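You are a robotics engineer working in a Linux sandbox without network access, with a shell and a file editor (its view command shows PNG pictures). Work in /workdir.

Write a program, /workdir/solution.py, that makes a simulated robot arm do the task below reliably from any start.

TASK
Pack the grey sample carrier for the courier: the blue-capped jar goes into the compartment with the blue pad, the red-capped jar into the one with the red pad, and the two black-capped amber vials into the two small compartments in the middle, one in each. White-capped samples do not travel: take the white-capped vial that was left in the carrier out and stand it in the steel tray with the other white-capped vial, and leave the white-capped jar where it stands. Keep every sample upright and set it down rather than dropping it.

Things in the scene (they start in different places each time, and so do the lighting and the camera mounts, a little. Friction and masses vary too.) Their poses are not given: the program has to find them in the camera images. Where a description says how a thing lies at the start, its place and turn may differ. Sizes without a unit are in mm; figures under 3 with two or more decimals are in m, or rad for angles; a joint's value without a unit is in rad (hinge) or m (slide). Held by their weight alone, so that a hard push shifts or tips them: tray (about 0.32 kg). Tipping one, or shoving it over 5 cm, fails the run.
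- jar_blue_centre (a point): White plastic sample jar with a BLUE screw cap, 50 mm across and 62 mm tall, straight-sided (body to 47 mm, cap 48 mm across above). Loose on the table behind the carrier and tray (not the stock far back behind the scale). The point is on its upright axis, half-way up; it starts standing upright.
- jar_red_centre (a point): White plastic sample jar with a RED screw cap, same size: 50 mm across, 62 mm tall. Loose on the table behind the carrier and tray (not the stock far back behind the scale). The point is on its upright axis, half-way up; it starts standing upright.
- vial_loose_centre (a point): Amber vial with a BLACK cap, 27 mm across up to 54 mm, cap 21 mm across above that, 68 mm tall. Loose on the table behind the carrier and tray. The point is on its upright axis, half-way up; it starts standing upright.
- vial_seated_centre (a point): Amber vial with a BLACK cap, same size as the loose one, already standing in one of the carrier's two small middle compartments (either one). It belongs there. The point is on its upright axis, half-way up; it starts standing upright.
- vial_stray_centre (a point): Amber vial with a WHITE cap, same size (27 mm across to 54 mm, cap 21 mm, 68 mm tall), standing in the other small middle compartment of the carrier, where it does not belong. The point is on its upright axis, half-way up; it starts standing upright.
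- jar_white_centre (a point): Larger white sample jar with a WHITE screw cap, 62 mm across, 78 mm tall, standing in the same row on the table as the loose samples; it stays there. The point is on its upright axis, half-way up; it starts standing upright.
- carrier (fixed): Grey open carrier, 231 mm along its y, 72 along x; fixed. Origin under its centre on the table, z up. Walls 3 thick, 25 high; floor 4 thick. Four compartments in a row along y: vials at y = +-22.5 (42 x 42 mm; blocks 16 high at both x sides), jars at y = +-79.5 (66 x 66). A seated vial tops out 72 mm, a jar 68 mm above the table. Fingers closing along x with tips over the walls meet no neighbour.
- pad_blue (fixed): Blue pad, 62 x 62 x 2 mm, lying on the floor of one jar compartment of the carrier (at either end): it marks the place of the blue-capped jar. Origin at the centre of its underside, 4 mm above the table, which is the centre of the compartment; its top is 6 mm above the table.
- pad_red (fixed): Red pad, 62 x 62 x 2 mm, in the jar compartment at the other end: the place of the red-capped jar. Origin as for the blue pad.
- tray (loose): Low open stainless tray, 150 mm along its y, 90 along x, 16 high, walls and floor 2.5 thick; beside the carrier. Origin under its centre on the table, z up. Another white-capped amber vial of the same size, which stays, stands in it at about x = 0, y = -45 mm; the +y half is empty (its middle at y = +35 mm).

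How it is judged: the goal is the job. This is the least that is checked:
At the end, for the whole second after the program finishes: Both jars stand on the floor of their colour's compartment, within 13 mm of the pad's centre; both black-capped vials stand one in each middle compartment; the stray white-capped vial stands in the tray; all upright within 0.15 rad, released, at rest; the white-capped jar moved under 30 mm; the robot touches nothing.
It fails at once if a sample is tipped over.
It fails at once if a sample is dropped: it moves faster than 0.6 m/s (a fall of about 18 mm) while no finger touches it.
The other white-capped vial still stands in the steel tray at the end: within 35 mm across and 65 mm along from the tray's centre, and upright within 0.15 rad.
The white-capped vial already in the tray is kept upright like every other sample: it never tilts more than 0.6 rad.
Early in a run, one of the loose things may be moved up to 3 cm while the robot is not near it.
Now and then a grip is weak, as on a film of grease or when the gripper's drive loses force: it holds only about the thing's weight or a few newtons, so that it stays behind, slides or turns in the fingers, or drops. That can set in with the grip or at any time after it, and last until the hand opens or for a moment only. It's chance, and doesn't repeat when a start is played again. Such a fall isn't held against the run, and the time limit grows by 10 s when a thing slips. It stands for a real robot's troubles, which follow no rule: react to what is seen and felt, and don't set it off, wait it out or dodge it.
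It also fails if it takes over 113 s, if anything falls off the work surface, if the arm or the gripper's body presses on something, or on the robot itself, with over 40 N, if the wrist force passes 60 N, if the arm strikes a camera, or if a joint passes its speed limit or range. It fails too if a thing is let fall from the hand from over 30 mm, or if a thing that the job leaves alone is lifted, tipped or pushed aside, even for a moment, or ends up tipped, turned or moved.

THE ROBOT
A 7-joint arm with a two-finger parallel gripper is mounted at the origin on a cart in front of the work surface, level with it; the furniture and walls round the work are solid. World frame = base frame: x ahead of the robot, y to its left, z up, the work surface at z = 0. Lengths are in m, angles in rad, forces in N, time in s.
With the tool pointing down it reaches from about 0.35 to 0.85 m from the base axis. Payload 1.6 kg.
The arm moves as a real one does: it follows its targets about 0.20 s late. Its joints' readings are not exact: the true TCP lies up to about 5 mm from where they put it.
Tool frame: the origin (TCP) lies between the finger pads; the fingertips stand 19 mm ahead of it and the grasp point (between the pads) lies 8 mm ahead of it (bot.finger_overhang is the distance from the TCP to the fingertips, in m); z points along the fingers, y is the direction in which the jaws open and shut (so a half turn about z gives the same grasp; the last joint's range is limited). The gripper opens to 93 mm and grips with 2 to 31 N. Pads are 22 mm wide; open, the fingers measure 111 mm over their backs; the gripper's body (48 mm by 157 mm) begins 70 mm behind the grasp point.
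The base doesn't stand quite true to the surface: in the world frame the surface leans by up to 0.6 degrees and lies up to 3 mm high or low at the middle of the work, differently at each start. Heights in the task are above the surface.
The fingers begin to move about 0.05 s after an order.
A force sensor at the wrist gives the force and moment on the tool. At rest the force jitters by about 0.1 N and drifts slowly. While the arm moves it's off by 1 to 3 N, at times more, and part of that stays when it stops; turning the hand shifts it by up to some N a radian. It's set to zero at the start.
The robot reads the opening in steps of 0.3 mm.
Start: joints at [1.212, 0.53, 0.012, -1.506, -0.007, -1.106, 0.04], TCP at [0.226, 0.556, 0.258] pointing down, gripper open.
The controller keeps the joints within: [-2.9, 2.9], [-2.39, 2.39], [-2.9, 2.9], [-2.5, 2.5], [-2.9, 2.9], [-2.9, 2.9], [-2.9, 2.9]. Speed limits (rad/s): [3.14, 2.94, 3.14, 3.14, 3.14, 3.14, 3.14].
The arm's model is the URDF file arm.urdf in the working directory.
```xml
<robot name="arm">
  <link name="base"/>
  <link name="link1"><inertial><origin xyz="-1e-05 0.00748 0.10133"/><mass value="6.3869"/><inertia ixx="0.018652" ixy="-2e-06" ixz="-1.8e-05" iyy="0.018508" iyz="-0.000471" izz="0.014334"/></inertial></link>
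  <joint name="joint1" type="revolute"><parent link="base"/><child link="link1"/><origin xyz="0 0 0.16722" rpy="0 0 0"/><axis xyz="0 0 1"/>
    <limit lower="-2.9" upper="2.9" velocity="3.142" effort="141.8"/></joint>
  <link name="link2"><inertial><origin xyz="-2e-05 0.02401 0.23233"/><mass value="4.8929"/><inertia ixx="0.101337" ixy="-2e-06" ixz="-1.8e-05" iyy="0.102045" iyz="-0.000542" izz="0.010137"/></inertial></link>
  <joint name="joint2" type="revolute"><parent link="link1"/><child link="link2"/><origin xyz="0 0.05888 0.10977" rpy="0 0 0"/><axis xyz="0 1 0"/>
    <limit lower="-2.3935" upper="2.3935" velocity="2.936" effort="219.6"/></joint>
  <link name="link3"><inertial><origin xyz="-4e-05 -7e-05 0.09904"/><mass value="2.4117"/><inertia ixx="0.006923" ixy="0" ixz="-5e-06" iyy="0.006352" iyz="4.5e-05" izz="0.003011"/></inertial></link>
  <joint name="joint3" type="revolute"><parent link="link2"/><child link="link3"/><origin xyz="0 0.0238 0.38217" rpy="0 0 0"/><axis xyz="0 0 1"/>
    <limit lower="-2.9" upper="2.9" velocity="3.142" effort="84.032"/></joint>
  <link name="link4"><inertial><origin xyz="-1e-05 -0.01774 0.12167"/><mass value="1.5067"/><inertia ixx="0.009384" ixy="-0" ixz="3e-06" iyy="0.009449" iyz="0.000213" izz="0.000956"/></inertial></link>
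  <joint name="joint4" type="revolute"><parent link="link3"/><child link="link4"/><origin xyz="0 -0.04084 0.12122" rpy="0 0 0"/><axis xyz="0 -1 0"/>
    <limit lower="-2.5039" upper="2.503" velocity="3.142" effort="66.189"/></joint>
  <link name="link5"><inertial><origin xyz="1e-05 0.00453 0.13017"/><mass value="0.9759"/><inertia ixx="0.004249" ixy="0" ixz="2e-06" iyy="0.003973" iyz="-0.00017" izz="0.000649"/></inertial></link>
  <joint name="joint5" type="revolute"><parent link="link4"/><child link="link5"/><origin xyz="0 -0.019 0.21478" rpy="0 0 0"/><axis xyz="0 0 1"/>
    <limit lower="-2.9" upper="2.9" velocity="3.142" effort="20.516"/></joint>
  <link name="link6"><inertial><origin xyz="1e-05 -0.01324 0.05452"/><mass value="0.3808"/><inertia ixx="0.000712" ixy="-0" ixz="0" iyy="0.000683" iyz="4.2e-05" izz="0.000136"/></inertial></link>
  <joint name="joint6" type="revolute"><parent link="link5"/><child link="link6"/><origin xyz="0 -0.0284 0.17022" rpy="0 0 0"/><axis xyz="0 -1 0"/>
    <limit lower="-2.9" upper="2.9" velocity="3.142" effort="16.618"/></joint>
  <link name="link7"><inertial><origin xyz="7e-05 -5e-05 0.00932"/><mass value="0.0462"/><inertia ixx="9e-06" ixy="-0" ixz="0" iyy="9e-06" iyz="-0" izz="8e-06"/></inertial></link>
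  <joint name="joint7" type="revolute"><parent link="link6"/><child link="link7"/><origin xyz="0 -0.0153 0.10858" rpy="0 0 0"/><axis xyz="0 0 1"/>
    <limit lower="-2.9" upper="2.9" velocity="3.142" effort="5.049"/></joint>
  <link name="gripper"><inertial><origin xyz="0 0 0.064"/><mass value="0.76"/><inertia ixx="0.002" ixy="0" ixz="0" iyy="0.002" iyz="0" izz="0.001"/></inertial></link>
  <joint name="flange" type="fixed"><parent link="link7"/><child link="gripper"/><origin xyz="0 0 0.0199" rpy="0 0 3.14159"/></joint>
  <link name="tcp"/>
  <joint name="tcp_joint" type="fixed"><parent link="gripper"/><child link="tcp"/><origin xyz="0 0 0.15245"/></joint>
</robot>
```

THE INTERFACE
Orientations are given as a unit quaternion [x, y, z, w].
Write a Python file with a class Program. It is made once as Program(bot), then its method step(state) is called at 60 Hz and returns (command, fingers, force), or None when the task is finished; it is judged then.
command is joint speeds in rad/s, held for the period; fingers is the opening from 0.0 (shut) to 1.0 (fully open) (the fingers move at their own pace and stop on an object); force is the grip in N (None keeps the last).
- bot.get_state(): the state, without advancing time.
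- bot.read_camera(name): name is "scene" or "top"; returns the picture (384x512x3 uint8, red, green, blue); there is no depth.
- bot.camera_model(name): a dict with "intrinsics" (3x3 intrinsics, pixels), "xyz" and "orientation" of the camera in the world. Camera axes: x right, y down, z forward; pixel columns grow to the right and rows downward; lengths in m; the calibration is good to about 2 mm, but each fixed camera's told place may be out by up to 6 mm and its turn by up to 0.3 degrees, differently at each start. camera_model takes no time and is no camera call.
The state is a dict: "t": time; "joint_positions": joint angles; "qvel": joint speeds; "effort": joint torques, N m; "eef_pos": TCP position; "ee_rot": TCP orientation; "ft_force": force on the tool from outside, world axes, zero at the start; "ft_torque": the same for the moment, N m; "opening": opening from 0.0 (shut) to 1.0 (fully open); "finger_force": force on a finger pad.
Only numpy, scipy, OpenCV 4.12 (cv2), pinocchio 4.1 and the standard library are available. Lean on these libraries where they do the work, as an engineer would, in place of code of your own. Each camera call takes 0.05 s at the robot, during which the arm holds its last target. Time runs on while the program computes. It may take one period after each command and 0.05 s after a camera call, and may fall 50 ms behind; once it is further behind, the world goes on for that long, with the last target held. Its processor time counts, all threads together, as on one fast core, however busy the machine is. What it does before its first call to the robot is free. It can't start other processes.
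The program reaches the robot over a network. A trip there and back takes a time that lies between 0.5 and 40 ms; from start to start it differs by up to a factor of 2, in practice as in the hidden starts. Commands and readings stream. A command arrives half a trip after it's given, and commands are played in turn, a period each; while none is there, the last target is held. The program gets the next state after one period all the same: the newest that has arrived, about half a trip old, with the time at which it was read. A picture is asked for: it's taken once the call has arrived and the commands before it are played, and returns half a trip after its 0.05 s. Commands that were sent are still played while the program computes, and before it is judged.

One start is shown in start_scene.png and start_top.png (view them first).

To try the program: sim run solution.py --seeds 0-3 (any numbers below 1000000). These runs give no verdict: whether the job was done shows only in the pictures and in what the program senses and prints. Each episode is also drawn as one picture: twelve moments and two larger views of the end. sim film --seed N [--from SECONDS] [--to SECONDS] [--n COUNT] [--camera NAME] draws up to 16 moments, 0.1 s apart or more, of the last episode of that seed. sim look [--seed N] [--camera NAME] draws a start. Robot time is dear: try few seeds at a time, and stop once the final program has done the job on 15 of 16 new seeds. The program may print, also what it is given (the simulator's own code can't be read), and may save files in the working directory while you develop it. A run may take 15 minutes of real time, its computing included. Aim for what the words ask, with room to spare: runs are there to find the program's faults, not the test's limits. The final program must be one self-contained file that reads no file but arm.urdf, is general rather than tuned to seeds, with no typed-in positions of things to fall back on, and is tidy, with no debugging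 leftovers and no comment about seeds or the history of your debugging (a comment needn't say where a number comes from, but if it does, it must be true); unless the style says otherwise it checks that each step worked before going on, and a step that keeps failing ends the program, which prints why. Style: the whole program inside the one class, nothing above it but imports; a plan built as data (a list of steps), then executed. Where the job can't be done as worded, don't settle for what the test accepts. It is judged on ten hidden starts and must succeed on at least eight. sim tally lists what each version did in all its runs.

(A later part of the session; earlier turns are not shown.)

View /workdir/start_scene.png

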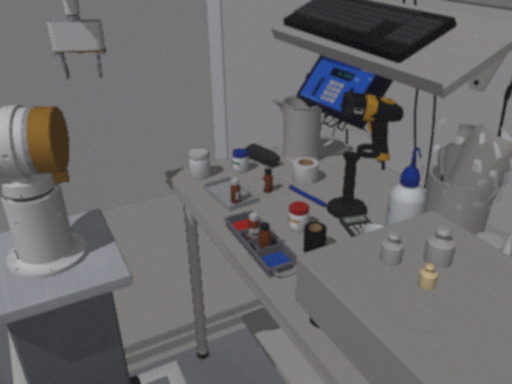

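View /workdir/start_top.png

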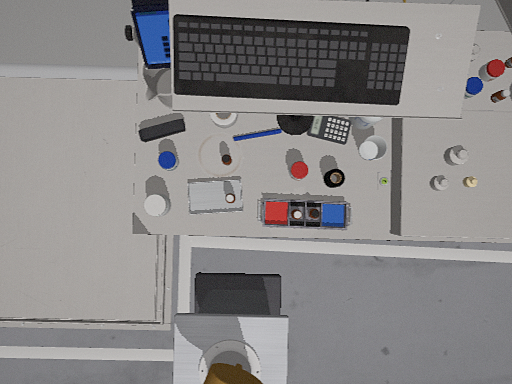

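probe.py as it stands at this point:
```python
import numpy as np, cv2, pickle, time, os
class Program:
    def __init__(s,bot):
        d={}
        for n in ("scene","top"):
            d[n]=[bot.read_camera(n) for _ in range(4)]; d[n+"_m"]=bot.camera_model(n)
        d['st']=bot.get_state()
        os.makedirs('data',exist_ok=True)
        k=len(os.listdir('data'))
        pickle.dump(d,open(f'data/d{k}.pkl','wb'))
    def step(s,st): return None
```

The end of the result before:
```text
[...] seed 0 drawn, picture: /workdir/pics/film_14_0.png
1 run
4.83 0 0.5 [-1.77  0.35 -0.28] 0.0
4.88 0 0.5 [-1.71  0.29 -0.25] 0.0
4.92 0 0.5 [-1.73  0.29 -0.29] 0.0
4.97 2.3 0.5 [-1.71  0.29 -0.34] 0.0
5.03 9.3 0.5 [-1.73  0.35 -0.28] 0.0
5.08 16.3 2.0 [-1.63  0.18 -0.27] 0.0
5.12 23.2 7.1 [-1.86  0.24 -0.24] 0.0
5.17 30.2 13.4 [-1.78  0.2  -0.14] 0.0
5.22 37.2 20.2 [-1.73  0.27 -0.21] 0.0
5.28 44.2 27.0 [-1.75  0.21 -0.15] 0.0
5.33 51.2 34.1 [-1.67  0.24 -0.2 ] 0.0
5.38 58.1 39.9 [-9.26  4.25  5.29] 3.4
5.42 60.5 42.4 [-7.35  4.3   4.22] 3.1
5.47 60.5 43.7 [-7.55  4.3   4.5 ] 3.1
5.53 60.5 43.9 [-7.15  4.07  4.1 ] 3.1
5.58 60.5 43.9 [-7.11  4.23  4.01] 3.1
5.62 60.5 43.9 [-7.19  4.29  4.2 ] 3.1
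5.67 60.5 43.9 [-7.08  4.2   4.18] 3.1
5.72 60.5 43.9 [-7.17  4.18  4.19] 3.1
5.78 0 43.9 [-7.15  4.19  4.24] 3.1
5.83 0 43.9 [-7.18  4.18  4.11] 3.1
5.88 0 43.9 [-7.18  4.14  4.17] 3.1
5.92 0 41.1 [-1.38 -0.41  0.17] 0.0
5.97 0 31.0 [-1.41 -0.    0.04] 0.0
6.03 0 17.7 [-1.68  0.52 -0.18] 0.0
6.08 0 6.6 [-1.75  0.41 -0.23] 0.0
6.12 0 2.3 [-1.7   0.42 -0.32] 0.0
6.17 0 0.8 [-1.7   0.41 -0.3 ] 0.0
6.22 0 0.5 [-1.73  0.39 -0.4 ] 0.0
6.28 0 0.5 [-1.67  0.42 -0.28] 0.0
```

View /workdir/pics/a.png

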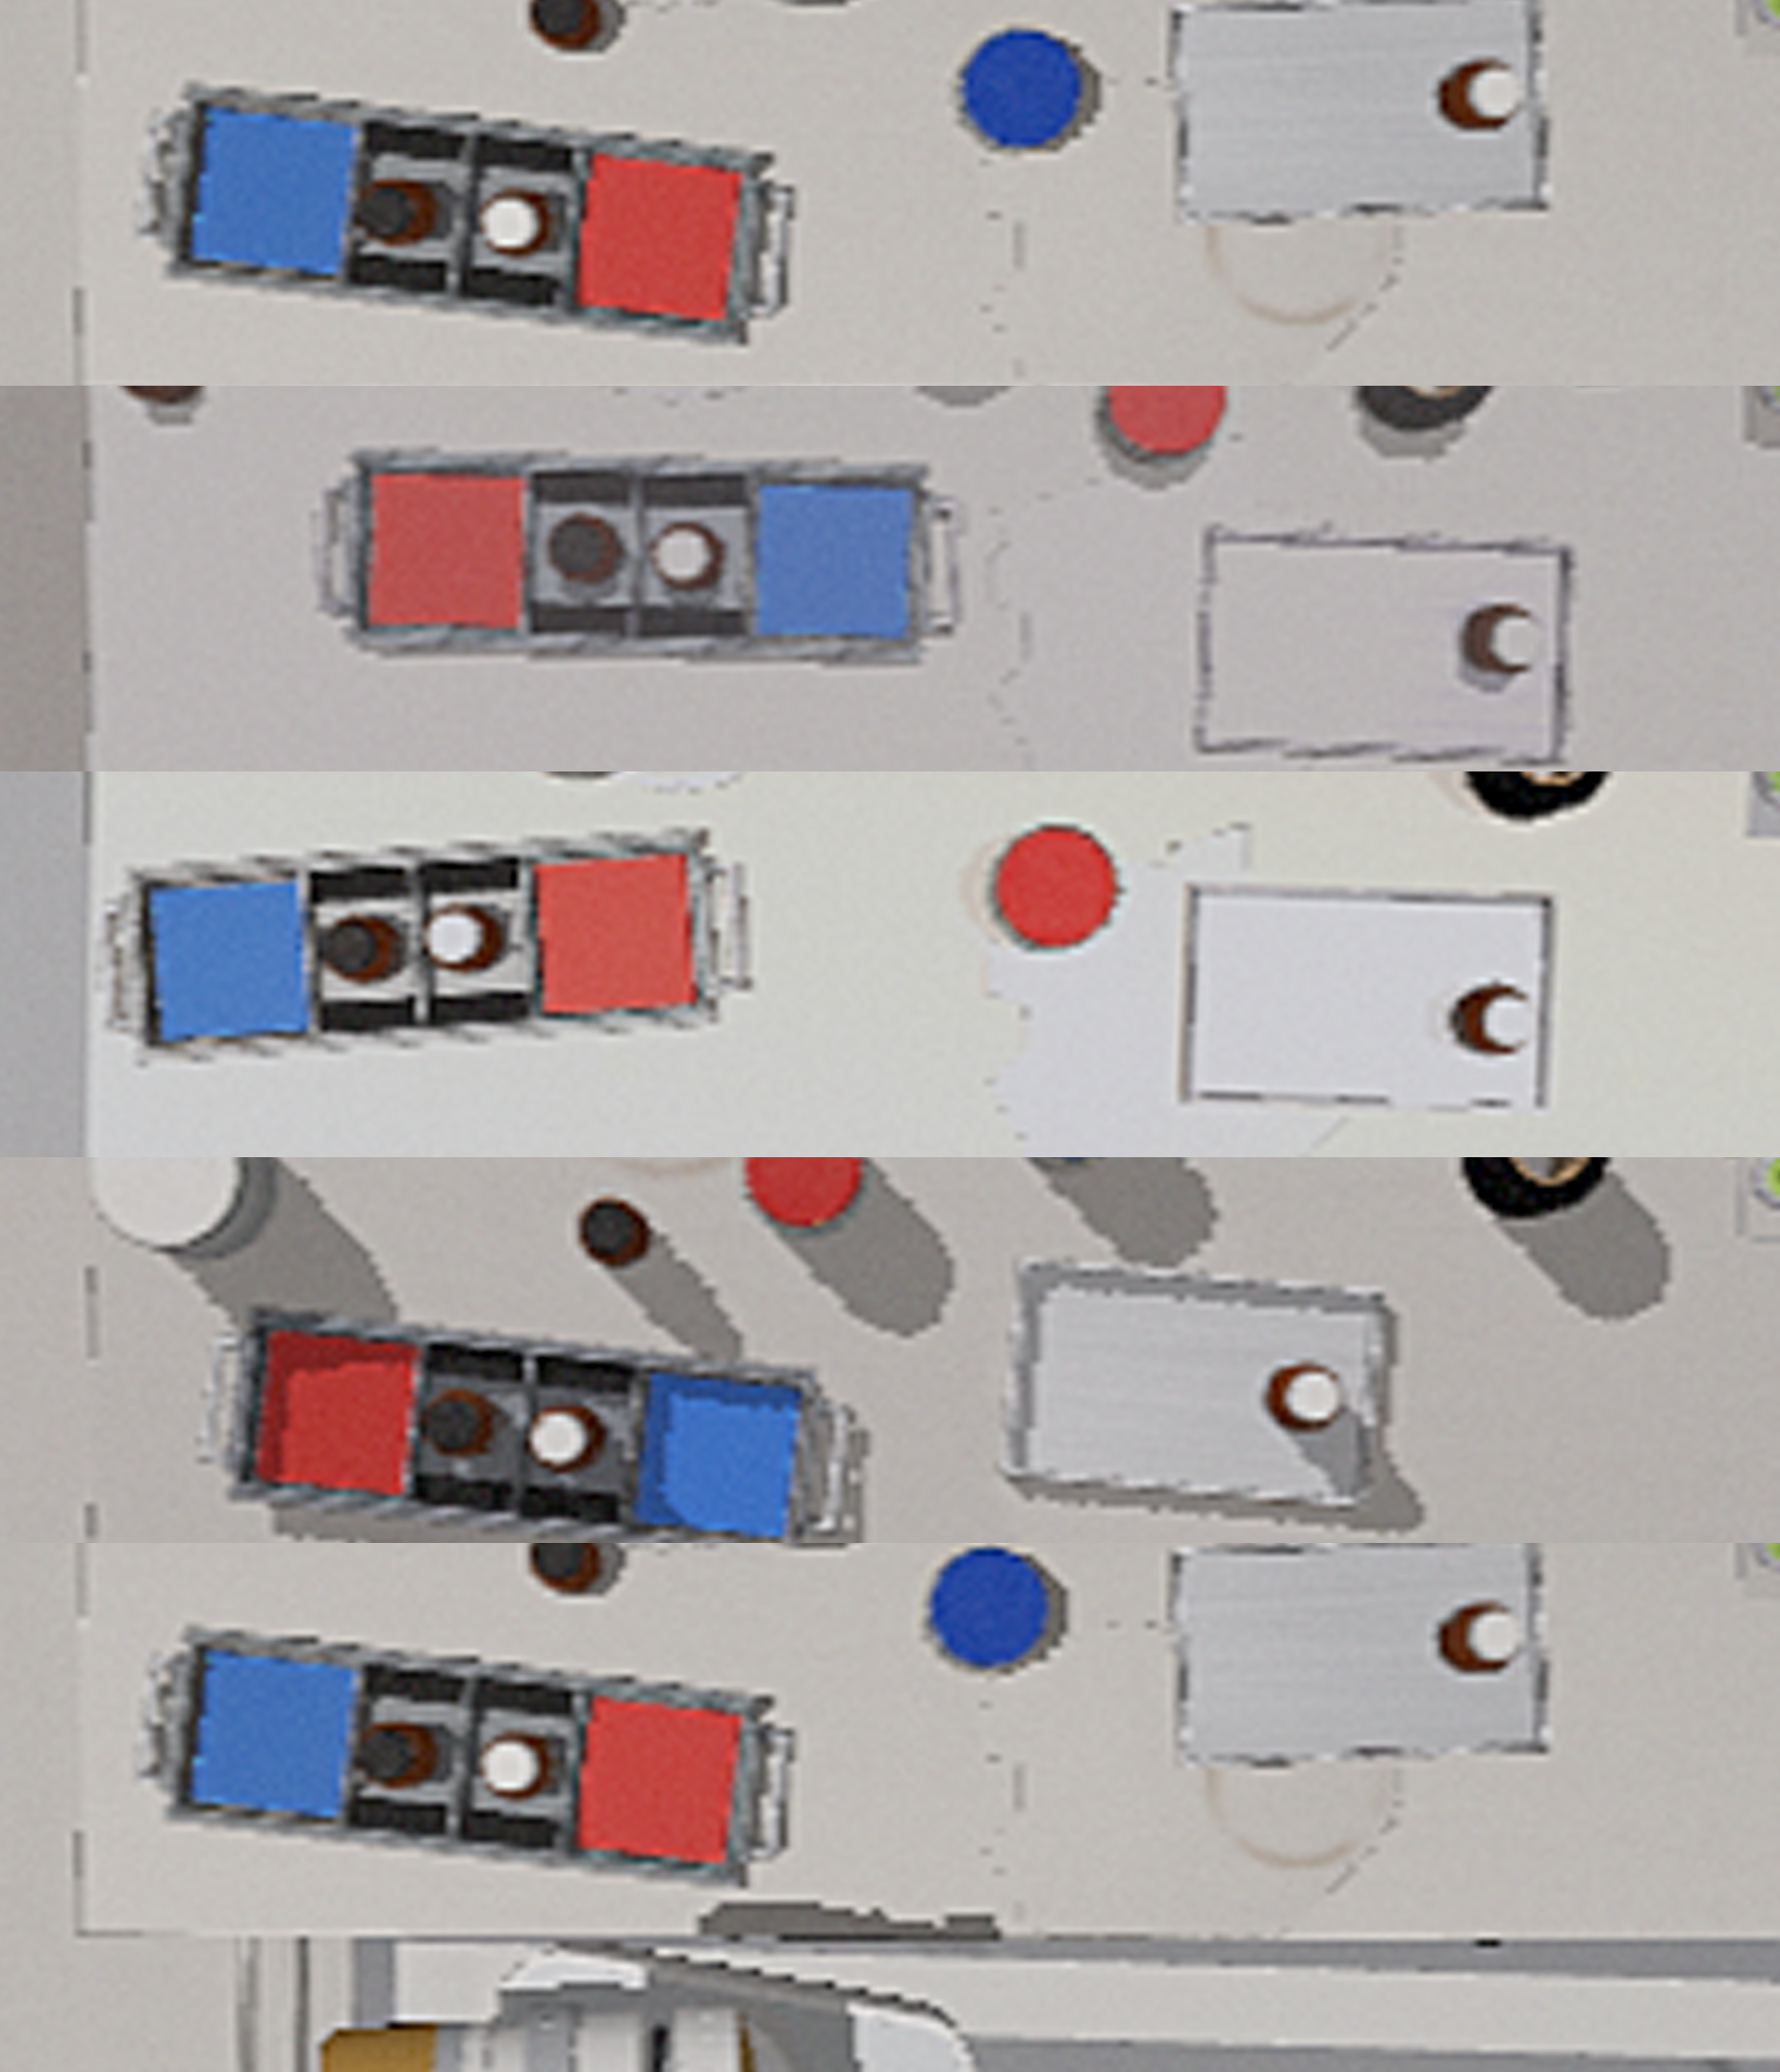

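```bash
cd /workdir; cat > solution.py <<'E'
import cv2
import numpy as np
import pinocchio as pin
from scipy import ndimage


class Program:
    """Packs the sample carrier.

    The top camera finds everything; its placement error is removed by gauging a jar
    compartment with the fingers. Each step of PLAN is a generator of joint speeds that
    raises Failed when its own check fails. Hand positions are those of the grasp point.
    """

    PLAN = [
        ("survey",),
        ("register",),
        ("transfer", "white", "vial"),
        ("transfer", "black", "vial"),
        ("transfer", "blue", "jar"),
        ("transfer", "red", "jar"),
        ("inspect",),
    ]
    TRIES = 4

    # Things (m)
    WIDTH = {"vial": 0.027, "jar": 0.050}
    CAP_WIDTH = {"vial": 0.021, "jar": 0.048}
    HEIGHT = {"vial": 0.068, "jar": 0.062}
    VIAL_SHOULDER = 0.054
    WHITE_JAR_RADIUS, TALLEST = 0.031, 0.078
    CARRIER_HALF, WALL_TOP = (0.036, 0.1155), 0.025
    SLOT_Y, SLOT_FLOOR = 0.0225, 0.004
    PAD_Y, PAD_TOP = 0.0795, 0.006
    TRAY_HALF, TRAY_TOP, TRAY_FLOOR = (0.045, 0.075), 0.016, 0.0025
    TRAY_VIAL_Y, TRAY_FREE_Y = -0.045, 0.035

    # Robot
    DT = 1 / 60
    LAG = 0.35                      # s for the arm to catch up with its target
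    JOINTS = [0, 1, 3, 4, 5, 6]     # joint 3 stays put, which keeps the elbow up
    JOINT_SPEED, JOINT_MARGIN = 2.2, 0.03
    STROKE, FINGER_THICKNESS = 0.093, 0.009
    GRIP, GAUGE_GRIP = 9.0, 3.0

    # Motion (m)
    GRASP_HEIGHT = 0.042            # above a sample's base
    FINGER_GAP = 0.010              # between each open finger and the sample
    SLIDE = 0.031                   # the furthest a sample can slide and still be held
    TRAVEL_Z, GAUGE_Z = 0.110, 0.0265
    LOOK_X = 0.345                  # here the arm hides nothing from the top camera
    WRIST_MAX_X, BODY_MAX_X, ROUTE_MAX_X = 0.625, 0.665, 0.54   # short of the shelf and tall clutter

    # The searched part of the bench, resampled at one pixel per mm: rows along x, columns along y
    AREA_MIN, AREA_SHAPE, MM = np.array([0.36, -0.43]), (330, 750), 0.001

    class Failed(Exception):
        pass

    def __init__(self, bot):
        self.model = pin.buildModelFromUrdf("arm.urdf")
        tcp = self.model.frames[self.model.getFrameId("tcp")]
        grasp = tcp.placement * pin.SE3(np.eye(3), np.array([0, 0, 0.008]))
        self.frame = self.model.addFrame(pin.Frame("grasp", tcp.parentJoint, grasp, pin.FrameType.OP_FRAME))
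        self.data = self.model.createData()

        self.bot = bot
        self.set_up_camera(bot.camera_model("top"))
        self.shift = np.zeros(2)    # robot xy minus camera xy
        self.scene = None           # what the last look showed, while it is still valid

        self.state = bot.get_state()
        self.q = np.array(self.state["joint_positions"], float)
        pin.framesForwardKinematics(self.model, self.data, self.q)
        hand = self.data.oMf[self.frame]
        self.pose = np.r_[hand.translation, np.arctan2(hand.rotation[1, 1], hand.rotation[0, 1]), 0.0]
        self.gap, self.force = self.STROKE, self.GRIP
        self.script = self.execute()

    def step(self, state):
        self.state = state
        speeds = next(self.script, None)
        return None if speeds is None else (speeds, self.gap / self.STROKE, self.force)

    def execute(self):
        for name, *args in self.PLAN:
            label = " ".join([name, *args])
            for _ in range(self.TRIES):
                try:
                    yield from getattr(self, name)(*args)
                    break
                except self.Failed as reason:
                    print(f"{self.state['t']:.1f} s, {label}: {reason}")
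                    self.scene = None
            else:
                print(f"Stopped: '{label}' failed {self.TRIES} times.")
                return
        print("The carrier is packed.")

    # ------------------------------------------------------------------ steps

    def survey(self):
        """Find the carrier, which is fixed, while both of its pads are still bare."""
        yield from self.wait(0.1)
        self.carrier = self.find_carrier(self.picture())

    def register(self):
        """Measure the camera's offset by gauging the walls of the jar compartment nearer the middle."""
        centre, yaw, pads = self.carrier
        seen = min(pads.values(), key=lambda pad: abs(pad[1]))
        self.gap, self.force = 0.0, self.GAUGE_GRIP
        yield from self.move([*seen, self.TRAVEL_Z, yaw, 0], speed=0.35)
        try:
            yield from self.move(self.at_height(self.GAUGE_Z + 0.022))
            if (yield from self.lower(self.GAUGE_Z, 0.025, 4.0)):
                raise self.Failed("the fingers met something on the way into the compartment")
            yield from self.centre_between_walls()
            yield from self.move(self.pose - [0, 0, 0, np.pi / 2, 0])
            yield from self.centre_between_walls()
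            self.shift = self.pose[:2] - seen
        finally:
            self.gap = 0.0
        yield from self.move(self.at_height(self.TRAVEL_Z))

    def transfer(self, cap, kind):
        """Take one sample to its place, and see that it stands there."""
        yield from self.look()
        if self.in_place(cap, kind):
            return
        source, source_floor = self.misplaced(cap, kind)
        target, target_floor, target_yaw = self.destination(cap, kind)
        heights = self.height_map(source)
        yaw, lean = self.choose_grasp(kind, source, source_floor, heights)
        route, clearance = self.plan_route(kind, source, target, heights)
        route += self.shift
        self.scene = None

        yield from self.pick(kind, route[0], source_floor, yaw, lean)
        yield from self.carry(kind, route, clearance, self.placing_yaw(target, target_yaw))
        if not (yield from self.set_down(kind, target_floor)):
            yield from self.move(self.at_height(clearance + self.GRASP_HEIGHT))
            yield from self.move([*self.pose[:3], yaw, lean])
            yield from self.carry(kind, route[::-1], clearance, yaw)
            yield from self.set_down(kind, source_floor)
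            yield from self.release()
            raise self.Failed("it landed too high, so it was put back for a fresh grip")
        yield from self.release()
        yield from self.look()
        if not self.in_place(cap, kind):
            raise self.Failed("it is not seen standing in its place")

    def inspect(self):
        """See that every sample is still in its place."""
        yield from self.look()
        for name, *args in self.PLAN:
            if name == "transfer" and not self.in_place(*args):
                raise self.Failed(f"a {args[0]}-capped {args[1]} is out of place")

    # ------------------------------------------------------------------ handling

    def look(self):
        if self.scene is None:
            yield from self.move(self.at_height(max(self.pose[2], self.TRAVEL_Z)))
            yield from self.move([self.LOOK_X, self.pose[1], self.TRAVEL_Z, -np.pi / 2, 0])
            yield from self.wait(self.LAG)
            self.scene = self.read_scene(self.picture())

    def centre_between_walls(self):
        """Open the fingers against one wall and then the opposite one; move to the middle."""
        axis = self.direction(self.pose[3])
        walls = {}
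        for _ in range(4):
            yield from self.wait(self.LAG)
            rest = yield from self.mean_force()
            yield from self.fingers(0.062, 0.12)
            gap, push = self.width(), ((yield from self.mean_force()) - rest)[:2] @ axis
            yield from self.fingers(0.0, 0.3)
            if gap > 0.059:
                raise self.Failed("the fingers found no compartment wall")
            slack = max(0.0, 0.027 - gap / 2)       # a centred hand opens to about 54 mm
            side = -1 if push > 0 else 1
            if abs(push) > 3.0:
                walls[side] = self.pose[:2] @ axis + side * gap / 2
            if len(walls) == 2 and abs(walls[1] - walls[-1] - 0.054) < 0.004:
                offset = (walls[1] + walls[-1]) / 2 - self.pose[:2] @ axis
                yield from self.move(self.pose + [*(offset * axis), 0, 0, 0])
                return
            yield from self.move(self.pose - [*(side * (slack + 0.004) * axis), 0, 0, 0])
        raise self.Failed("the compartment walls did not gauge consistently")

    def pick(self, kind, xy, floor, yaw, lean):
        width = self.WIDTH[kind]
        self.gap, self.force = width + 2 * self.FINGER_GAP, self.GRIP
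        yield from self.move([*xy, self.TRAVEL_Z, yaw, lean])
        yield from self.move(self.at_height(floor + self.HEIGHT[kind] + 0.022))
        if (yield from self.lower(floor + self.GRASP_HEIGHT, 0.04, 4.0)):
            raise self.Failed("the fingers met something on the way down")
        yield from self.fingers(width - 0.008, 0.06)
        self.gap = 0.0
        yield from self.wait(0.15)
        if abs(self.width() - width) > 0.004:
            found = self.width()
            yield from self.fingers(width + 2 * self.FINGER_GAP, 0.1)
            raise self.Failed(f"the fingers closed to {found * 1000:.0f} mm, not on the sample")
        self.held_width = self.width()

    def carry(self, kind, route, clearance, yaw):
        def lost():
            return self.width() < self.CAP_WIDTH[kind] - 0.005

        top = clearance + self.GRASP_HEIGHT
        yield from self.move(self.at_height(top), speed=0.12)
        yield from self.wait(0.1)
        path = np.c_[route, np.tile(self.pose[2:], (len(route), 1))]
        yield from self.follow(path, speed=0.14, stop=lost)
        yield from self.move([*self.pose[:3], yaw, self.pose[4]], stop=lost)
        if lost():
            raise self.Failed("it slipped out of the fingers")

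    def set_down(self, kind, floor):
        """Lower the sample until it stands; False if what stopped it may be a wall."""
        seat = floor + self.GRASP_HEIGHT
        yield from self.move(self.at_height(min(self.pose[2], seat + self.SLIDE + 0.006)))
        by_cap = self.held_width - self.width() > (self.WIDTH[kind] - self.CAP_WIDTH[kind]) / 2
        touch = None if by_cap else (yield from self.lower(seat + 0.006, 0.025, 2.5))
        touch = touch or (yield from self.lower(seat - 0.007, 0.008, 2.0))
        if self.width() < self.CAP_WIDTH[kind] - 0.005:
            raise self.Failed("it slipped out of the fingers")
        return touch is None or touch - seat < (self.SLIDE + 0.002 if by_cap else 0.008)

    def release(self):
        yield from self.fingers(self.held_width + 0.014, 0.04)
        yield from self.move(self.at_height(self.TRAVEL_Z), speed=0.12)

    # ------------------------------------------------------------------ decisions (camera coordinates)

    def slots(self):
        centre, yaw, _ = self.carrier
        return [centre + side * self.SLOT_Y * self.direction(yaw + np.pi / 2) for side in (-1, 1)]

    def in_tray(self, xy):
        return self.inside(xy, *self.scene["tray"], self.TRAY_HALF)

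    def in_slot(self, xy, slot):
        return self.inside(xy, slot, self.carrier[1], (0.014, 0.014))

    def in_place(self, cap, kind):
        found = self.scene[cap]
        if kind == "jar":
            return any(np.linalg.norm(xy - self.carrier[2][cap]) < 0.012 for xy in found)
        if cap == "white":
            return len(found) == 2 and all(map(self.in_tray, found))
        return all(any(self.in_slot(xy, slot) for xy in found) for slot in self.slots())

    def misplaced(self, cap, kind):
        """The sample that has to move, and the height of what it stands on."""
        for xy in self.scene[cap]:
            slotted = any(self.in_slot(xy, slot) for slot in self.slots())
            if not (cap == "black" and slotted or cap == "white" and self.in_tray(xy)):
                in_carrier = self.inside(xy, *self.carrier[:2], self.CARRIER_HALF)
                return xy, self.SLOT_FLOOR if in_carrier else self.TRAY_FLOOR if self.in_tray(xy) else 0.0
        raise self.Failed(f"no upright {cap}-capped {kind} is seen to pick up")

    def destination(self, cap, kind):
        """Position, floor height and jaw direction for setting the sample down."""
        _, yaw, pads = self.carrier
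        if kind == "jar":
            places, floor = [pads[cap]], self.PAD_TOP
        elif cap == "black":
            places, floor = self.slots(), self.SLOT_FLOOR
        else:
            centre, yaw = self.scene["tray"]
            places, floor = [centre + self.TRAY_FREE_Y * self.direction(yaw + np.pi / 2)], self.TRAY_FLOOR
        others = [xy for colour in ("white", "black", "blue", "red") for xy in self.scene[colour]]
        for place in places:
            if all(np.linalg.norm(place - xy) > 0.027 for xy in others):
                return place, floor, yaw
        raise self.Failed("its place is taken")

    def height_map(self, source):
        """How high things stand at each pixel, leaving out the sample at source."""
        heights = np.zeros(self.AREA_SHAPE, np.float32)
        centre, yaw, _ = self.carrier
        carrier = self.inside(self.grid, centre, yaw, np.add(self.CARRIER_HALF, (0.003, 0.016)))
        tray = self.inside(self.grid, *self.scene["tray"], np.add(self.TRAY_HALF, 0.003))
        heights[self.scene["dark"]] = self.TALLEST
        heights[carrier | tray] = self.WALL_TOP
        discs = [(xy, self.WHITE_JAR_RADIUS) for xy in self.scene["white jars"]]
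        for cap, kind in (args for name, *args in self.PLAN if name == "transfer"):
            discs += [(xy, self.WIDTH[kind] / 2) for xy in self.scene[cap] if xy is not source]
        for xy, radius in discs:
            column_row = np.rint(self.to_pixel(xy))[::-1].astype(int).tolist()
            cv2.circle(heights, column_row, round(radius / self.MM), self.TALLEST, -1)
        return heights

    def distance_to(self, mask):
        """A function giving the distance from points to the nearest pixel of mask."""
        field = cv2.distanceTransform(np.uint8(~mask), cv2.DIST_L2, 5) * self.MM
        return lambda xy: self.sample(field, xy)

    def choose_grasp(self, kind, xy, floor, heights):
        """Jaw direction and lean that leave the fingers room and keep the arm off the shelf."""
        if floor == self.SLOT_FLOOR:
            return self.carrier[1], 0.0
        room = self.distance_to(heights > self.WALL_TOP)
        inner = self.WIDTH[kind] / 2 + self.FINGER_GAP
        outline = np.array([(side * r, s) for side in (-1, 1) for r in (inner, inner + self.FINGER_THICKNESS)
                            for s in (-0.012, 0, 0.012)])
        options = []
        for yaw in np.linspace(-np.pi, 0, 13):
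            margin = min(room(xy + outline @ self.turn(yaw).T).min(), 0.015)
            for lean in (0.0, 0.12, 0.24):
                over = self.overreach([*(xy + self.shift), self.TRAVEL_Z, yaw, lean])
                effort = 0.02 * lean + 0.002 * abs(np.sin(yaw)) - 0.0001 * yaw
                options.append((margin - 2 * max(over, 0) - effort, margin, over, yaw, lean))
        _, margin, over, yaw, lean = max(options)
        if margin < 0.002 or over > 0.012:
            raise self.Failed("there is no room to grip it")
        return yaw, lean

    def overreach(self, pose):
        """How far the wrist or the gripper's body would pass its limit in x."""
        q = self.q
        for share in np.linspace(0.2, 1, 5):
            q = self.solve(q, self.pose + share * (pose - self.pose))
        pin.framesForwardKinematics(self.model, self.data, q)
        wrist, hand = self.data.oMi[6], self.data.oMf[self.frame]
        wrist_x = max(wrist.act(np.array([0, y, 0]))[0] for y in (-0.045, 0.095)) + 0.03
        body_x = max(hand.act(np.array([x, y, -0.07]))[0] for x in (-0.024, 0.024) for y in (-0.079, 0.079))
        return max(wrist_x - self.WRIST_MAX_X, body_x - self.BODY_MAX_X)

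    def plan_route(self, kind, source, target, heights):
        """A smooth route that keeps over bare bench where it can, and the height to carry at."""
        radius = self.WIDTH[kind] / 2
        tall, low = self.distance_to(heights > self.WALL_TOP), self.distance_to(heights > 0)
        xs = np.linspace(self.LOOK_X + 0.06, self.ROUTE_MAX_X + 0.04, 8)
        controls = [[(x, end[1] + share * (other[1] - end[1])) for x in xs for share in (0, 0.35)]
                    for end, other in ((source, target), (target, source))]
        points = np.array([[source, a, b, target] for a in controls[0] for b in controls[1]])
        u = np.linspace(0, 1, 60)
        routes = np.c_[(1 - u) ** 3, 3 * u * (1 - u) ** 2, 3 * u ** 2 * (1 - u), u ** 3] @ points
        steps = np.linalg.norm(np.gradient(routes, axis=1), axis=2)
        room = tall(routes) - radius
        blocked = (room < np.clip(room[:, [0, -1]].min() - 0.001, 0.006, 0.012)).any(1)
        cost = (steps * (1 + 3 * (low(routes) < radius) + 4 * (room < 0.02))).sum(1) + 0.5 * blocked
        far = routes[..., 0] > np.maximum(self.ROUTE_MAX_X, source[0] + 0.002 - 0.25 * np.abs(routes[..., 1] - source[1]))
        best = np.argmin(cost + 10 * far.any(1))
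        return routes[best], (self.TALLEST if blocked[best] else self.WALL_TOP) + self.SLIDE

    def placing_yaw(self, target, yaw):
        """Of the two equal jaw directions, the nearer, or the one that leans the wrist inboard."""
        if self.pose[4] > 0:
            return yaw if target[1] > 0 else yaw - np.pi
        return min(yaw, yaw - np.pi, key=lambda option: abs(option - self.pose[3]))

    # ------------------------------------------------------------------ vision

    def set_up_camera(self, camera):
        self.eye = np.array(camera["xyz"], float)
        rotation = pin.Quaternion(np.array(camera["orientation"], float)).matrix()
        self.grid = self.to_world(np.moveaxis(np.indices(self.AREA_SHAPE), 0, -1))
        rays = (np.dstack([self.grid, np.zeros(self.AREA_SHAPE)]) - self.eye) @ rotation @ camera["intrinsics"].T
        self.warp = np.float32(rays[..., :2] / rays[..., 2:])

    def picture(self):
        """The bench from above, scaled so that its darkest part is 0 and its surface 1."""
        frame = np.mean([self.bot.read_camera("top") for _ in range(2)], axis=0, dtype=np.float32)
        image = cv2.remap(frame, self.warp, None, cv2.INTER_CUBIC)
        some = image[::4, ::4].reshape(-1, 3)
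        black, bench = np.percentile(some, [1, 55], axis=0).astype(np.float32)
        return (image - black) / (bench - black)

    def coloured_blobs(self, image, colour):
        """Centre, side lengths and area of each sizeable red or blue patch."""
        own, opposite = (0, 2) if colour == "red" else (2, 0)
        excess = image[..., own] - (image[..., 1] + image[..., opposite]) / 2
        mask = np.uint8(excess > np.maximum(0.15, 0.3 * image[..., own]))
        mask = cv2.morphologyEx(mask, cv2.MORPH_OPEN, cv2.getStructuringElement(cv2.MORPH_ELLIPSE, (21, 21)))
        blobs = []
        for contour in cv2.findContours(mask, cv2.RETR_EXTERNAL, cv2.CHAIN_APPROX_SIMPLE)[0]:
            centre, sides, _ = cv2.minAreaRect(contour)
            blobs.append((self.to_world(centre[::-1]), np.array(sides) * self.MM, cv2.contourArea(contour) * self.MM ** 2))
        return blobs

    def find_carrier(self, image):
        """Centre, turn and pad positions."""
        pads = {}
        for colour in ("blue", "red"):
            squares = [blob for blob in self.coloured_blobs(image, colour) if 0.0028 < blob[2] < 0.005]
            if len(squares) != 1:
                raise self.Failed(f"{len(squares)} {colour} pads are seen")
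            xy = self.at_level(squares[0][0], self.PAD_TOP)
            slant = (xy - self.eye[:2]) / self.eye[2]
            hidden = np.maximum(np.abs(slant) * (self.WALL_TOP - self.PAD_TOP) - 0.002, 0)    # by the near wall
            pads[colour] = xy - np.sign(slant) * hidden / 2
        centre, span = (pads["blue"] + pads["red"]) / 2, pads["blue"] - pads["red"]
        if abs(np.linalg.norm(span) - 2 * self.PAD_Y) > 0.008:
            raise self.Failed("the pads are not the right distance apart")
        span *= self.PAD_Y / np.linalg.norm(span)
        return centre, np.arctan(-span[0] / span[1]), {"blue": centre + span, "red": centre - span}

    def read_scene(self, image):
        grey = image.mean(2)
        scene = self.find_vials(image, grey)
        for colour in ("blue", "red"):
            scene[colour] = self.find_jar(image, colour)
        scene["tray"] = self.find_tray(grey, scene["white"])
        scene["white jars"] = self.find_white_jars(grey)
        dark = cv2.morphologyEx(np.uint8(grey < 0.33), cv2.MORPH_OPEN, np.ones((7, 7), np.uint8))
        labels = cv2.connectedComponents(dark)[1]
        for cap, kind in (args for name, *args in self.PLAN if name == "transfer"):
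            for xy in scene[cap]:
                for level in (0.0, self.HEIGHT[kind]):
                    column_row = np.rint(self.to_pixel(self.as_seen(xy, level)))[::-1].astype(int).tolist()
                    cv2.circle(dark, column_row, round(self.WIDTH[kind] / 2 / self.MM) + 5, 0, -1)
        scene["dark"] = dark > 0
        return scene

    def find_jar(self, image, colour):
        found = []
        for xy, sides, area in self.coloured_blobs(image, colour):
            if np.all(np.abs(sides - 0.050) < 0.006) and area < 0.88 * sides.prod():
                found.append(self.at_level(xy, self.HEIGHT["jar"]))
        return found

    def find_vials(self, image, grey):
        """Match a drawing of an upright vial, with either cap, round each dark amber spot."""
        amber = np.clip(image[..., 0] - image[..., 2], 0, 0.35) * (grey < 0.6) * (image[..., 0] < 0.65)
        features = np.pad(np.dstack([np.clip(grey, 0.1, 1.1), 2 * amber]), ((40, 40), (40, 40), (0, 0)), "edge")
        spots = cv2.GaussianBlur(amber, (0, 0), 6)
        matches = []
        for pixel in self.peaks(spots, 0.012, 21):
            near = self.to_world(pixel)
            patch = features[pixel[0]:pixel[0] + 81, pixel[1]:pixel[1] + 81]
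            for cap in ("white", "black"):
                drawing, mask = self.draw_vial(near, cap)
                scores = np.nan_to_num(cv2.matchTemplate(patch, drawing, cv2.TM_CCOEFF_NORMED, mask=mask), posinf=0)
                best = np.array(np.unravel_index(scores.argmax(), scores.shape))
                seen = near + (best - len(scores) // 2) * self.MM
                matches.append((scores.max(), cap, self.at_level(seen, self.VIAL_SHOULDER * 0.65 + self.SLOT_FLOOR / 2)))
        self.matches = matches
        vials, taken = {"white": [], "black": []}, []
        for score, cap, xy in sorted(matches, key=lambda match: -match[0]):
            if score > 0.6 and all(np.linalg.norm(xy - other) > 0.022 for other in taken):
                vials[cap].append(xy)
                taken.append(xy)
        return vials

    def draw_vial(self, near, cap):
        """Grey and amber channels of a vial as seen at near, centred at 65% of its body's height."""
        slant = (near - self.eye[:2]) / self.eye[2] / self.MM
        offsets = np.moveaxis(np.indices((51, 51)), 0, -1) - 25.0

        def outside(bottom, top, width):
            levels = np.linspace(bottom, top, 4)
            gaps = [np.linalg.norm(offsets - slant * (z - 0.65 * self.VIAL_SHOULDER), axis=2)
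                    - width / 2 / self.MM * (1 + z / self.eye[2]) for z in levels]
            return np.min(gaps, axis=0)

        body_edge = outside(0, self.VIAL_SHOULDER, self.WIDTH["vial"])
        cap_edge = outside(self.VIAL_SHOULDER + 0.005, self.HEIGHT["vial"], self.CAP_WIDTH["vial"])
        on_cap = np.clip(0.5 - cap_edge / 3, 0, 1)
        on_body = np.clip(0.5 - body_edge / 3, 0, 1) * (1 - on_cap)
        grey = 0.15 * on_body + (1.1 if cap == "white" else 0.15) * on_cap + 0.8 * (1 - on_body - on_cap)
        return np.float32(np.dstack([grey, 0.5 * on_body])), np.float32(np.minimum(body_edge, cap_edge) < 5)

    def edges(self, grey):
        """Edge direction as a doubled angle (so either polarity counts), with capped strength."""
        gradient = cv2.Sobel(grey, cv2.CV_32F, 0, 1, ksize=3) + 1j * cv2.Sobel(grey, cv2.CV_32F, 1, 0, ksize=3)
        doubled = gradient ** 2
        doubled = cv2.GaussianBlur(np.dstack([doubled.real, doubled.imag]), (0, 0), 1.5)
        return doubled / (np.linalg.norm(doubled, axis=2, keepdims=True) + 0.02)

    def find_tray(self, grey, white_vials):
        """Centre and turn of the rim that best fits round one of the white-capped vials."""
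        edges = cv2.GaussianBlur(self.edges(grey), (0, 0), 1.5)
        half = np.subtract(self.TRAY_HALF, 0.001)
        along = np.linspace(-0.95, 0.95, 16)
        rim = np.array([(side, a) for side in (-1, 1) for a in along] + [(a, side) for side in (-1, 1) for a in along]) * half
        facing = np.repeat([1, -1], 2 * len(along))
        nudges = np.mgrid[-0.02:0.021:0.002, -0.02:0.021:0.002].reshape(2, -1).T
        fits = []
        for vial in white_vials:
            if self.inside(vial, *self.carrier[:2], self.CARRIER_HALF):
                continue
            for yaw in np.arange(-0.5, 0.51, 0.025):
                centres = vial + (nudges - [0, self.TRAY_VIAL_Y]) @ self.turn(yaw).T
                points = self.as_seen(centres[:, None] + rim @ self.turn(yaw).T, self.TRAY_TOP * 0.7)
                scores = (self.sample(edges, points) @ self.direction(2 * yaw) * facing).mean(1)
                fits.append((scores.max(), centres[scores.argmax()], yaw))
        score, centre, yaw = max(fits, key=lambda fit: fit[0], default=(0, None, None))
        self.tray_score = score
        if score < 0.35:
            raise self.Failed("the tray is not seen")
        return centre, yaw

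    def find_white_jars(self, grey):
        """Everything whose top is a pale circle the size of the white jar's."""
        offsets = np.indices((77, 77)) - 38.0
        radius = self.WHITE_JAR_RADIUS / self.MM * self.eye[2] / (self.eye[2] - self.TALLEST)
        ring = np.exp(-((np.hypot(*offsets) - radius) / 1.5) ** 2)
        angle = 2 * np.arctan2(offsets[1], offsets[0])
        edges = self.edges(grey)
        score = sum(cv2.filter2D(edges[..., i], -1, np.float32(ring * wave(angle) / ring.sum()))
                    for i, wave in enumerate((np.cos, np.sin)))
        score *= cv2.blur(grey, (35, 35)) > 0.5
        self.wscore = score
        jars = [self.at_level(self.to_world(pixel), self.TALLEST) for pixel in self.peaks(score, 0.4, 41)]
        if not jars:
            raise self.Failed("the white jar is not seen")
        return jars

    @staticmethod
    def peaks(field, floor, size):
        return np.argwhere((field > floor) & (field == cv2.dilate(field, np.ones((size, size), np.uint8))))

    def sample(self, field, xy):
        pixel = np.clip(np.rint(self.to_pixel(xy)).astype(int), 0, np.subtract(self.AREA_SHAPE, 1))
        return field[pixel[..., 0], pixel[..., 1]]

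    def to_world(self, pixel):
        return self.AREA_MIN + np.asarray(pixel) * self.MM

    def to_pixel(self, xy):
        return (xy - self.AREA_MIN) / self.MM

    def at_level(self, seen, z):
        """Where a point at height z is, given the spot of bench that it hides."""
        return self.eye[:2] + (seen - self.eye[:2]) * (1 - z / self.eye[2])

    def as_seen(self, xy, z):
        return self.eye[:2] + (xy - self.eye[:2]) / (1 - z / self.eye[2])

    # ------------------------------------------------------------------ geometry

    @staticmethod
    def direction(angle):
        return np.array([np.cos(angle), np.sin(angle)])

    def turn(self, angle):
        return np.c_[self.direction(angle), self.direction(angle + np.pi / 2)]

    def inside(self, xy, centre, yaw, half):
        return np.all(np.abs((xy - centre) @ self.turn(yaw)) < half, axis=-1)

    # ------------------------------------------------------------------ motion
    # A pose is (x, y, z, yaw, lean): the jaws open along yaw, and the hand leans about that axis.

    def solve(self, q, pose):
        down = np.array([[0, 1, 0], [1, 0, 0], [0, 0, -1.0]])
        rotation = pin.rpy.rpyToMatrix(pose[4], 0, pose[3]) @ down
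        q = q.copy()
        for _ in range(2):
            jacobian = pin.computeFrameJacobian(self.model, self.data, q, self.frame, pin.LOCAL_WORLD_ALIGNED)
            hand = pin.updateFramePlacement(self.model, self.data, self.frame)
            error = np.r_[pose[:3] - hand.translation, pin.log3(rotation @ hand.rotation.T)]
            q[self.JOINTS] += np.linalg.solve(jacobian[:, self.JOINTS], error)
        return q

    def servo(self, pose):
        """Joint speeds that bring the target to a nearby pose, over as many periods as they need."""
        q = self.solve(self.q, pose)
        if np.any(np.abs(q) > self.model.upperPositionLimit - self.JOINT_MARGIN):
            raise self.Failed("the pose is out of the arm's reach")
        change = q - self.q
        periods = int(np.abs(change).max() / (self.JOINT_SPEED * self.DT)) + 1
        self.q, self.pose = q, pose
        for _ in range(periods):
            yield change / (periods * self.DT)

    def follow(self, path, speed, stop=None):
        """Run along a list of poses, starting and ending gently, at the given mean speed."""
        steps = np.diff(path, axis=0)
        times = np.maximum(np.linalg.norm(steps[:, :3], axis=1) / speed, np.abs(steps[:, 3:]).max(1) / 1.5)
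        times = np.r_[0, np.cumsum(times)]
        if times[-1] < 1e-4:
            return
        for u in np.linspace(0, 1, int((times[-1] + 0.3) / self.DT))[1:]:
            if stop and stop():
                return
            time = times[-1] * u * u * (3 - 2 * u)
            yield from self.servo(np.array([np.interp(time, times, column) for column in path.T]))

    def move(self, pose, speed=0.25, stop=None):
        yield from self.follow(np.array([self.pose, pose]), speed, stop)

    def lower(self, z, speed, limit):
        """Go straight down to z; if the tool is pushed up on the way, stop and return the height."""
        yield from self.wait(0.2)
        rest = (yield from self.mean_force())[2]
        settling = self.LAG
        while settling > 0:
            if self.state["ft_force"][2] - rest > limit:
                height = self.state["eef_pos"][2] - 0.008
                yield from self.servo(self.at_height(max(self.pose[2], height - 0.001)))
                yield from self.wait(self.LAG)
                return height
            if self.pose[2] <= z:
                settling -= self.DT
            yield from self.servo(self.at_height(max(z, self.pose[2] - speed * self.DT)))
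        return None

    def at_height(self, z):
        return np.r_[self.pose[:2], z, self.pose[3:]]

    def fingers(self, gap, speed):
        start = self.width()
        for self.gap in np.linspace(start, gap, int(abs(gap - start) / (speed * self.DT)) + 2):
            yield np.zeros(7)
        yield from self.wait(0.25)

    def width(self):
        return self.state["opening"] * self.STROKE

    def mean_force(self):
        readings = []
        for _ in range(5):
            readings.append(self.state["ft_force"])
            yield np.zeros(7)
        return np.mean(readings, axis=0)

    def wait(self, seconds):
        for _ in range(round(seconds / self.DT)):
            yield np.zeros(7)
E
cat > off.py <<'E'
import sys,time,pickle,glob,numpy as np,cv2,itertools
from solution import Program
np.set_printoptions(precision=3,suppress=True,linewidth=200)
class Bot:
    def __init__(s,d): s.d=d; s.it=itertools.cycle(d['top'])
    def camera_model(s,n): return s.d[n+'_m']
    def get_state(s): return s.d['st']
    def read_camera(s,n): return next(s.it)
def draw(P,im,sc,extra=()):
    v=np.uint8(np.clip(im*170+20,0,255)).copy()
    px=lambda xy:tuple(np.rint(P.to_pixel(xy))[::-1].astype(int).tolist())
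    v[sc['dark']]=(0,120,0)
    for c,col,r,h in(('white',(255,0,255),11,.07),('black',(255,255,0),11,.07),('red',(0,255,0),25,.062),('blue',(0,255,255),25,.062),('white jars',(255,128,0),33,.078)):
        for xy in sc[c]: cv2.circle(v,px(P.as_seen(xy,h)),r,col,1)
    for (c,y),h,z in((sc['tray'],P.TRAY_HALF,.016),(P.carrier[:2],P.CARRIER_HALF,.025)):
        pts=P.as_seen(c+(np.array([[1,1],[1,-1],[-1,-1],[-1,1]])*h)@P.turn(y).T,z)
        cv2.polylines(v,[np.array([px(p) for p in pts])],True,(0,255,0))
    for r,col in extra: cv2.polylines(v,[np.array([px(p) for p in r])],False,col)
    return v[::-1,::-1]
if __name__=='__main__':
    out=[]
    for k in range(len(glob.glob('data/d*.pkl'))):
        P=Program(Bot(pickle.load(open(f'data/d{k}.pkl','rb'))))
        t=time.process_time(); im=P.picture(); P.carrier=P.find_carrier(im); t1=time.process_time(); sc=P.scene=P.read_scene(im); t2=time.process_time()
        print(k,'pads',[ (b[1]*1e3).round(1) for c in('red','blue') for b in P.coloured_blobs(im,c)],'t',round(t1-t,2),round(t2-t1,2))
        if hasattr(P,'matches'):
            print('   ',[(round(float(s),2),c[0],xy) for s,c,xy in sorted(P.matches,key=lambda m:-m[0]) if s>.45][:10],len(P.matches))
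            print('    tray',round(P.tray_score,2),'wj',np.sort([P.wscore[tuple(p)] for p in P.peaks(P.wscore,.25,41)])[::-1])
        P.pose=np.array([.345,0,.11,-np.pi/2,0]); P.q=np.array([0,.3,0,-2.2,0,-.5,0.])
        for i in range(5): P.q=P.solve(P.q,P.pose)
        ex=[]
        for cap,kind in(('white','vial'),('black','vial'),('blue','jar'),('red','jar')):
            t=time.process_time()
            s,f=P.misplaced(cap,kind); tg,tf,ty=P.destination(cap,kind); h=P.height_map(s)
            g=P.choose_grasp(kind,s,f,h); r,cl=P.plan_route(kind,s,tg,h)
            print('     ',cap,s,np.array(g),round(cl,3),round(time.process_time()-t,2))
            ex+=[(r,(255,0,0) if cl>.08 else (0,0,255)),(s+np.outer([-.04,.04],P.direction(g[0])),(255,255,255))]
            sc[cap]=[tg if x is s else x for x in sc[cap]]
        out.append(draw(P,im,P.read_scene(im),ex))
    for j in range(0,len(out),12): 
        o=out[j:j+12]; o+=[o[0]*0]*(len(o)%2)
        cv2.imwrite(f'pics/o{j//12}.png',np.vstack([np.hstack(o[i:i+2]) for i in range(0,len(o),2)])[...,::-1])
E
python3 off.py
```

View /workdir/pics/o0.png

```text
0 pads [array([49., 49.]), array([65.1, 64.6]), array([48., 48.]), array([64.7, 64.5])] t 0.08 0.74
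    [(0.91, 'w', array([ 0.5  , -0.291])), (0.87, 'b', array([0.532, 0.081])), (0.84, 'w', array([0.448, 0.101])), (0.81, 'b', array([0.452, 0.151])), (0.58, 'b', array([ 0.5  , -0.289]))] 20
    tray 0.7 wj [0.78  0.618 0.459 0.449 0.44  0.436 0.429 0.418 0.385 0.384 0.368 0.354 0.295 0.283 0.279 0.278 0.264 0.26  0.257 0.254]
      white [0.448 0.101] [-0.122  0.   ] 0.109 0.04
      black [0.532 0.081] [0. 0.] 0.109 0.1
      blue [ 0.501 -0.102] [0. 0.] 0.109 0.09
Traceback (most recent call last):
  File "/workdir/off.py", line 35, in <module>
    g=P.choose_grasp(kind,s,f,h); r,cl=P.plan_route(kind,s,tg,h)
  File "/workdir/solution.py", line 318, in choose_grasp
    raise self.Failed("there is no room to grip it")
solution.Program.Failed: there is no room to grip it
```

```text
The path /workdir/pics/o0.png does not exist. Please provide a valid path.
```

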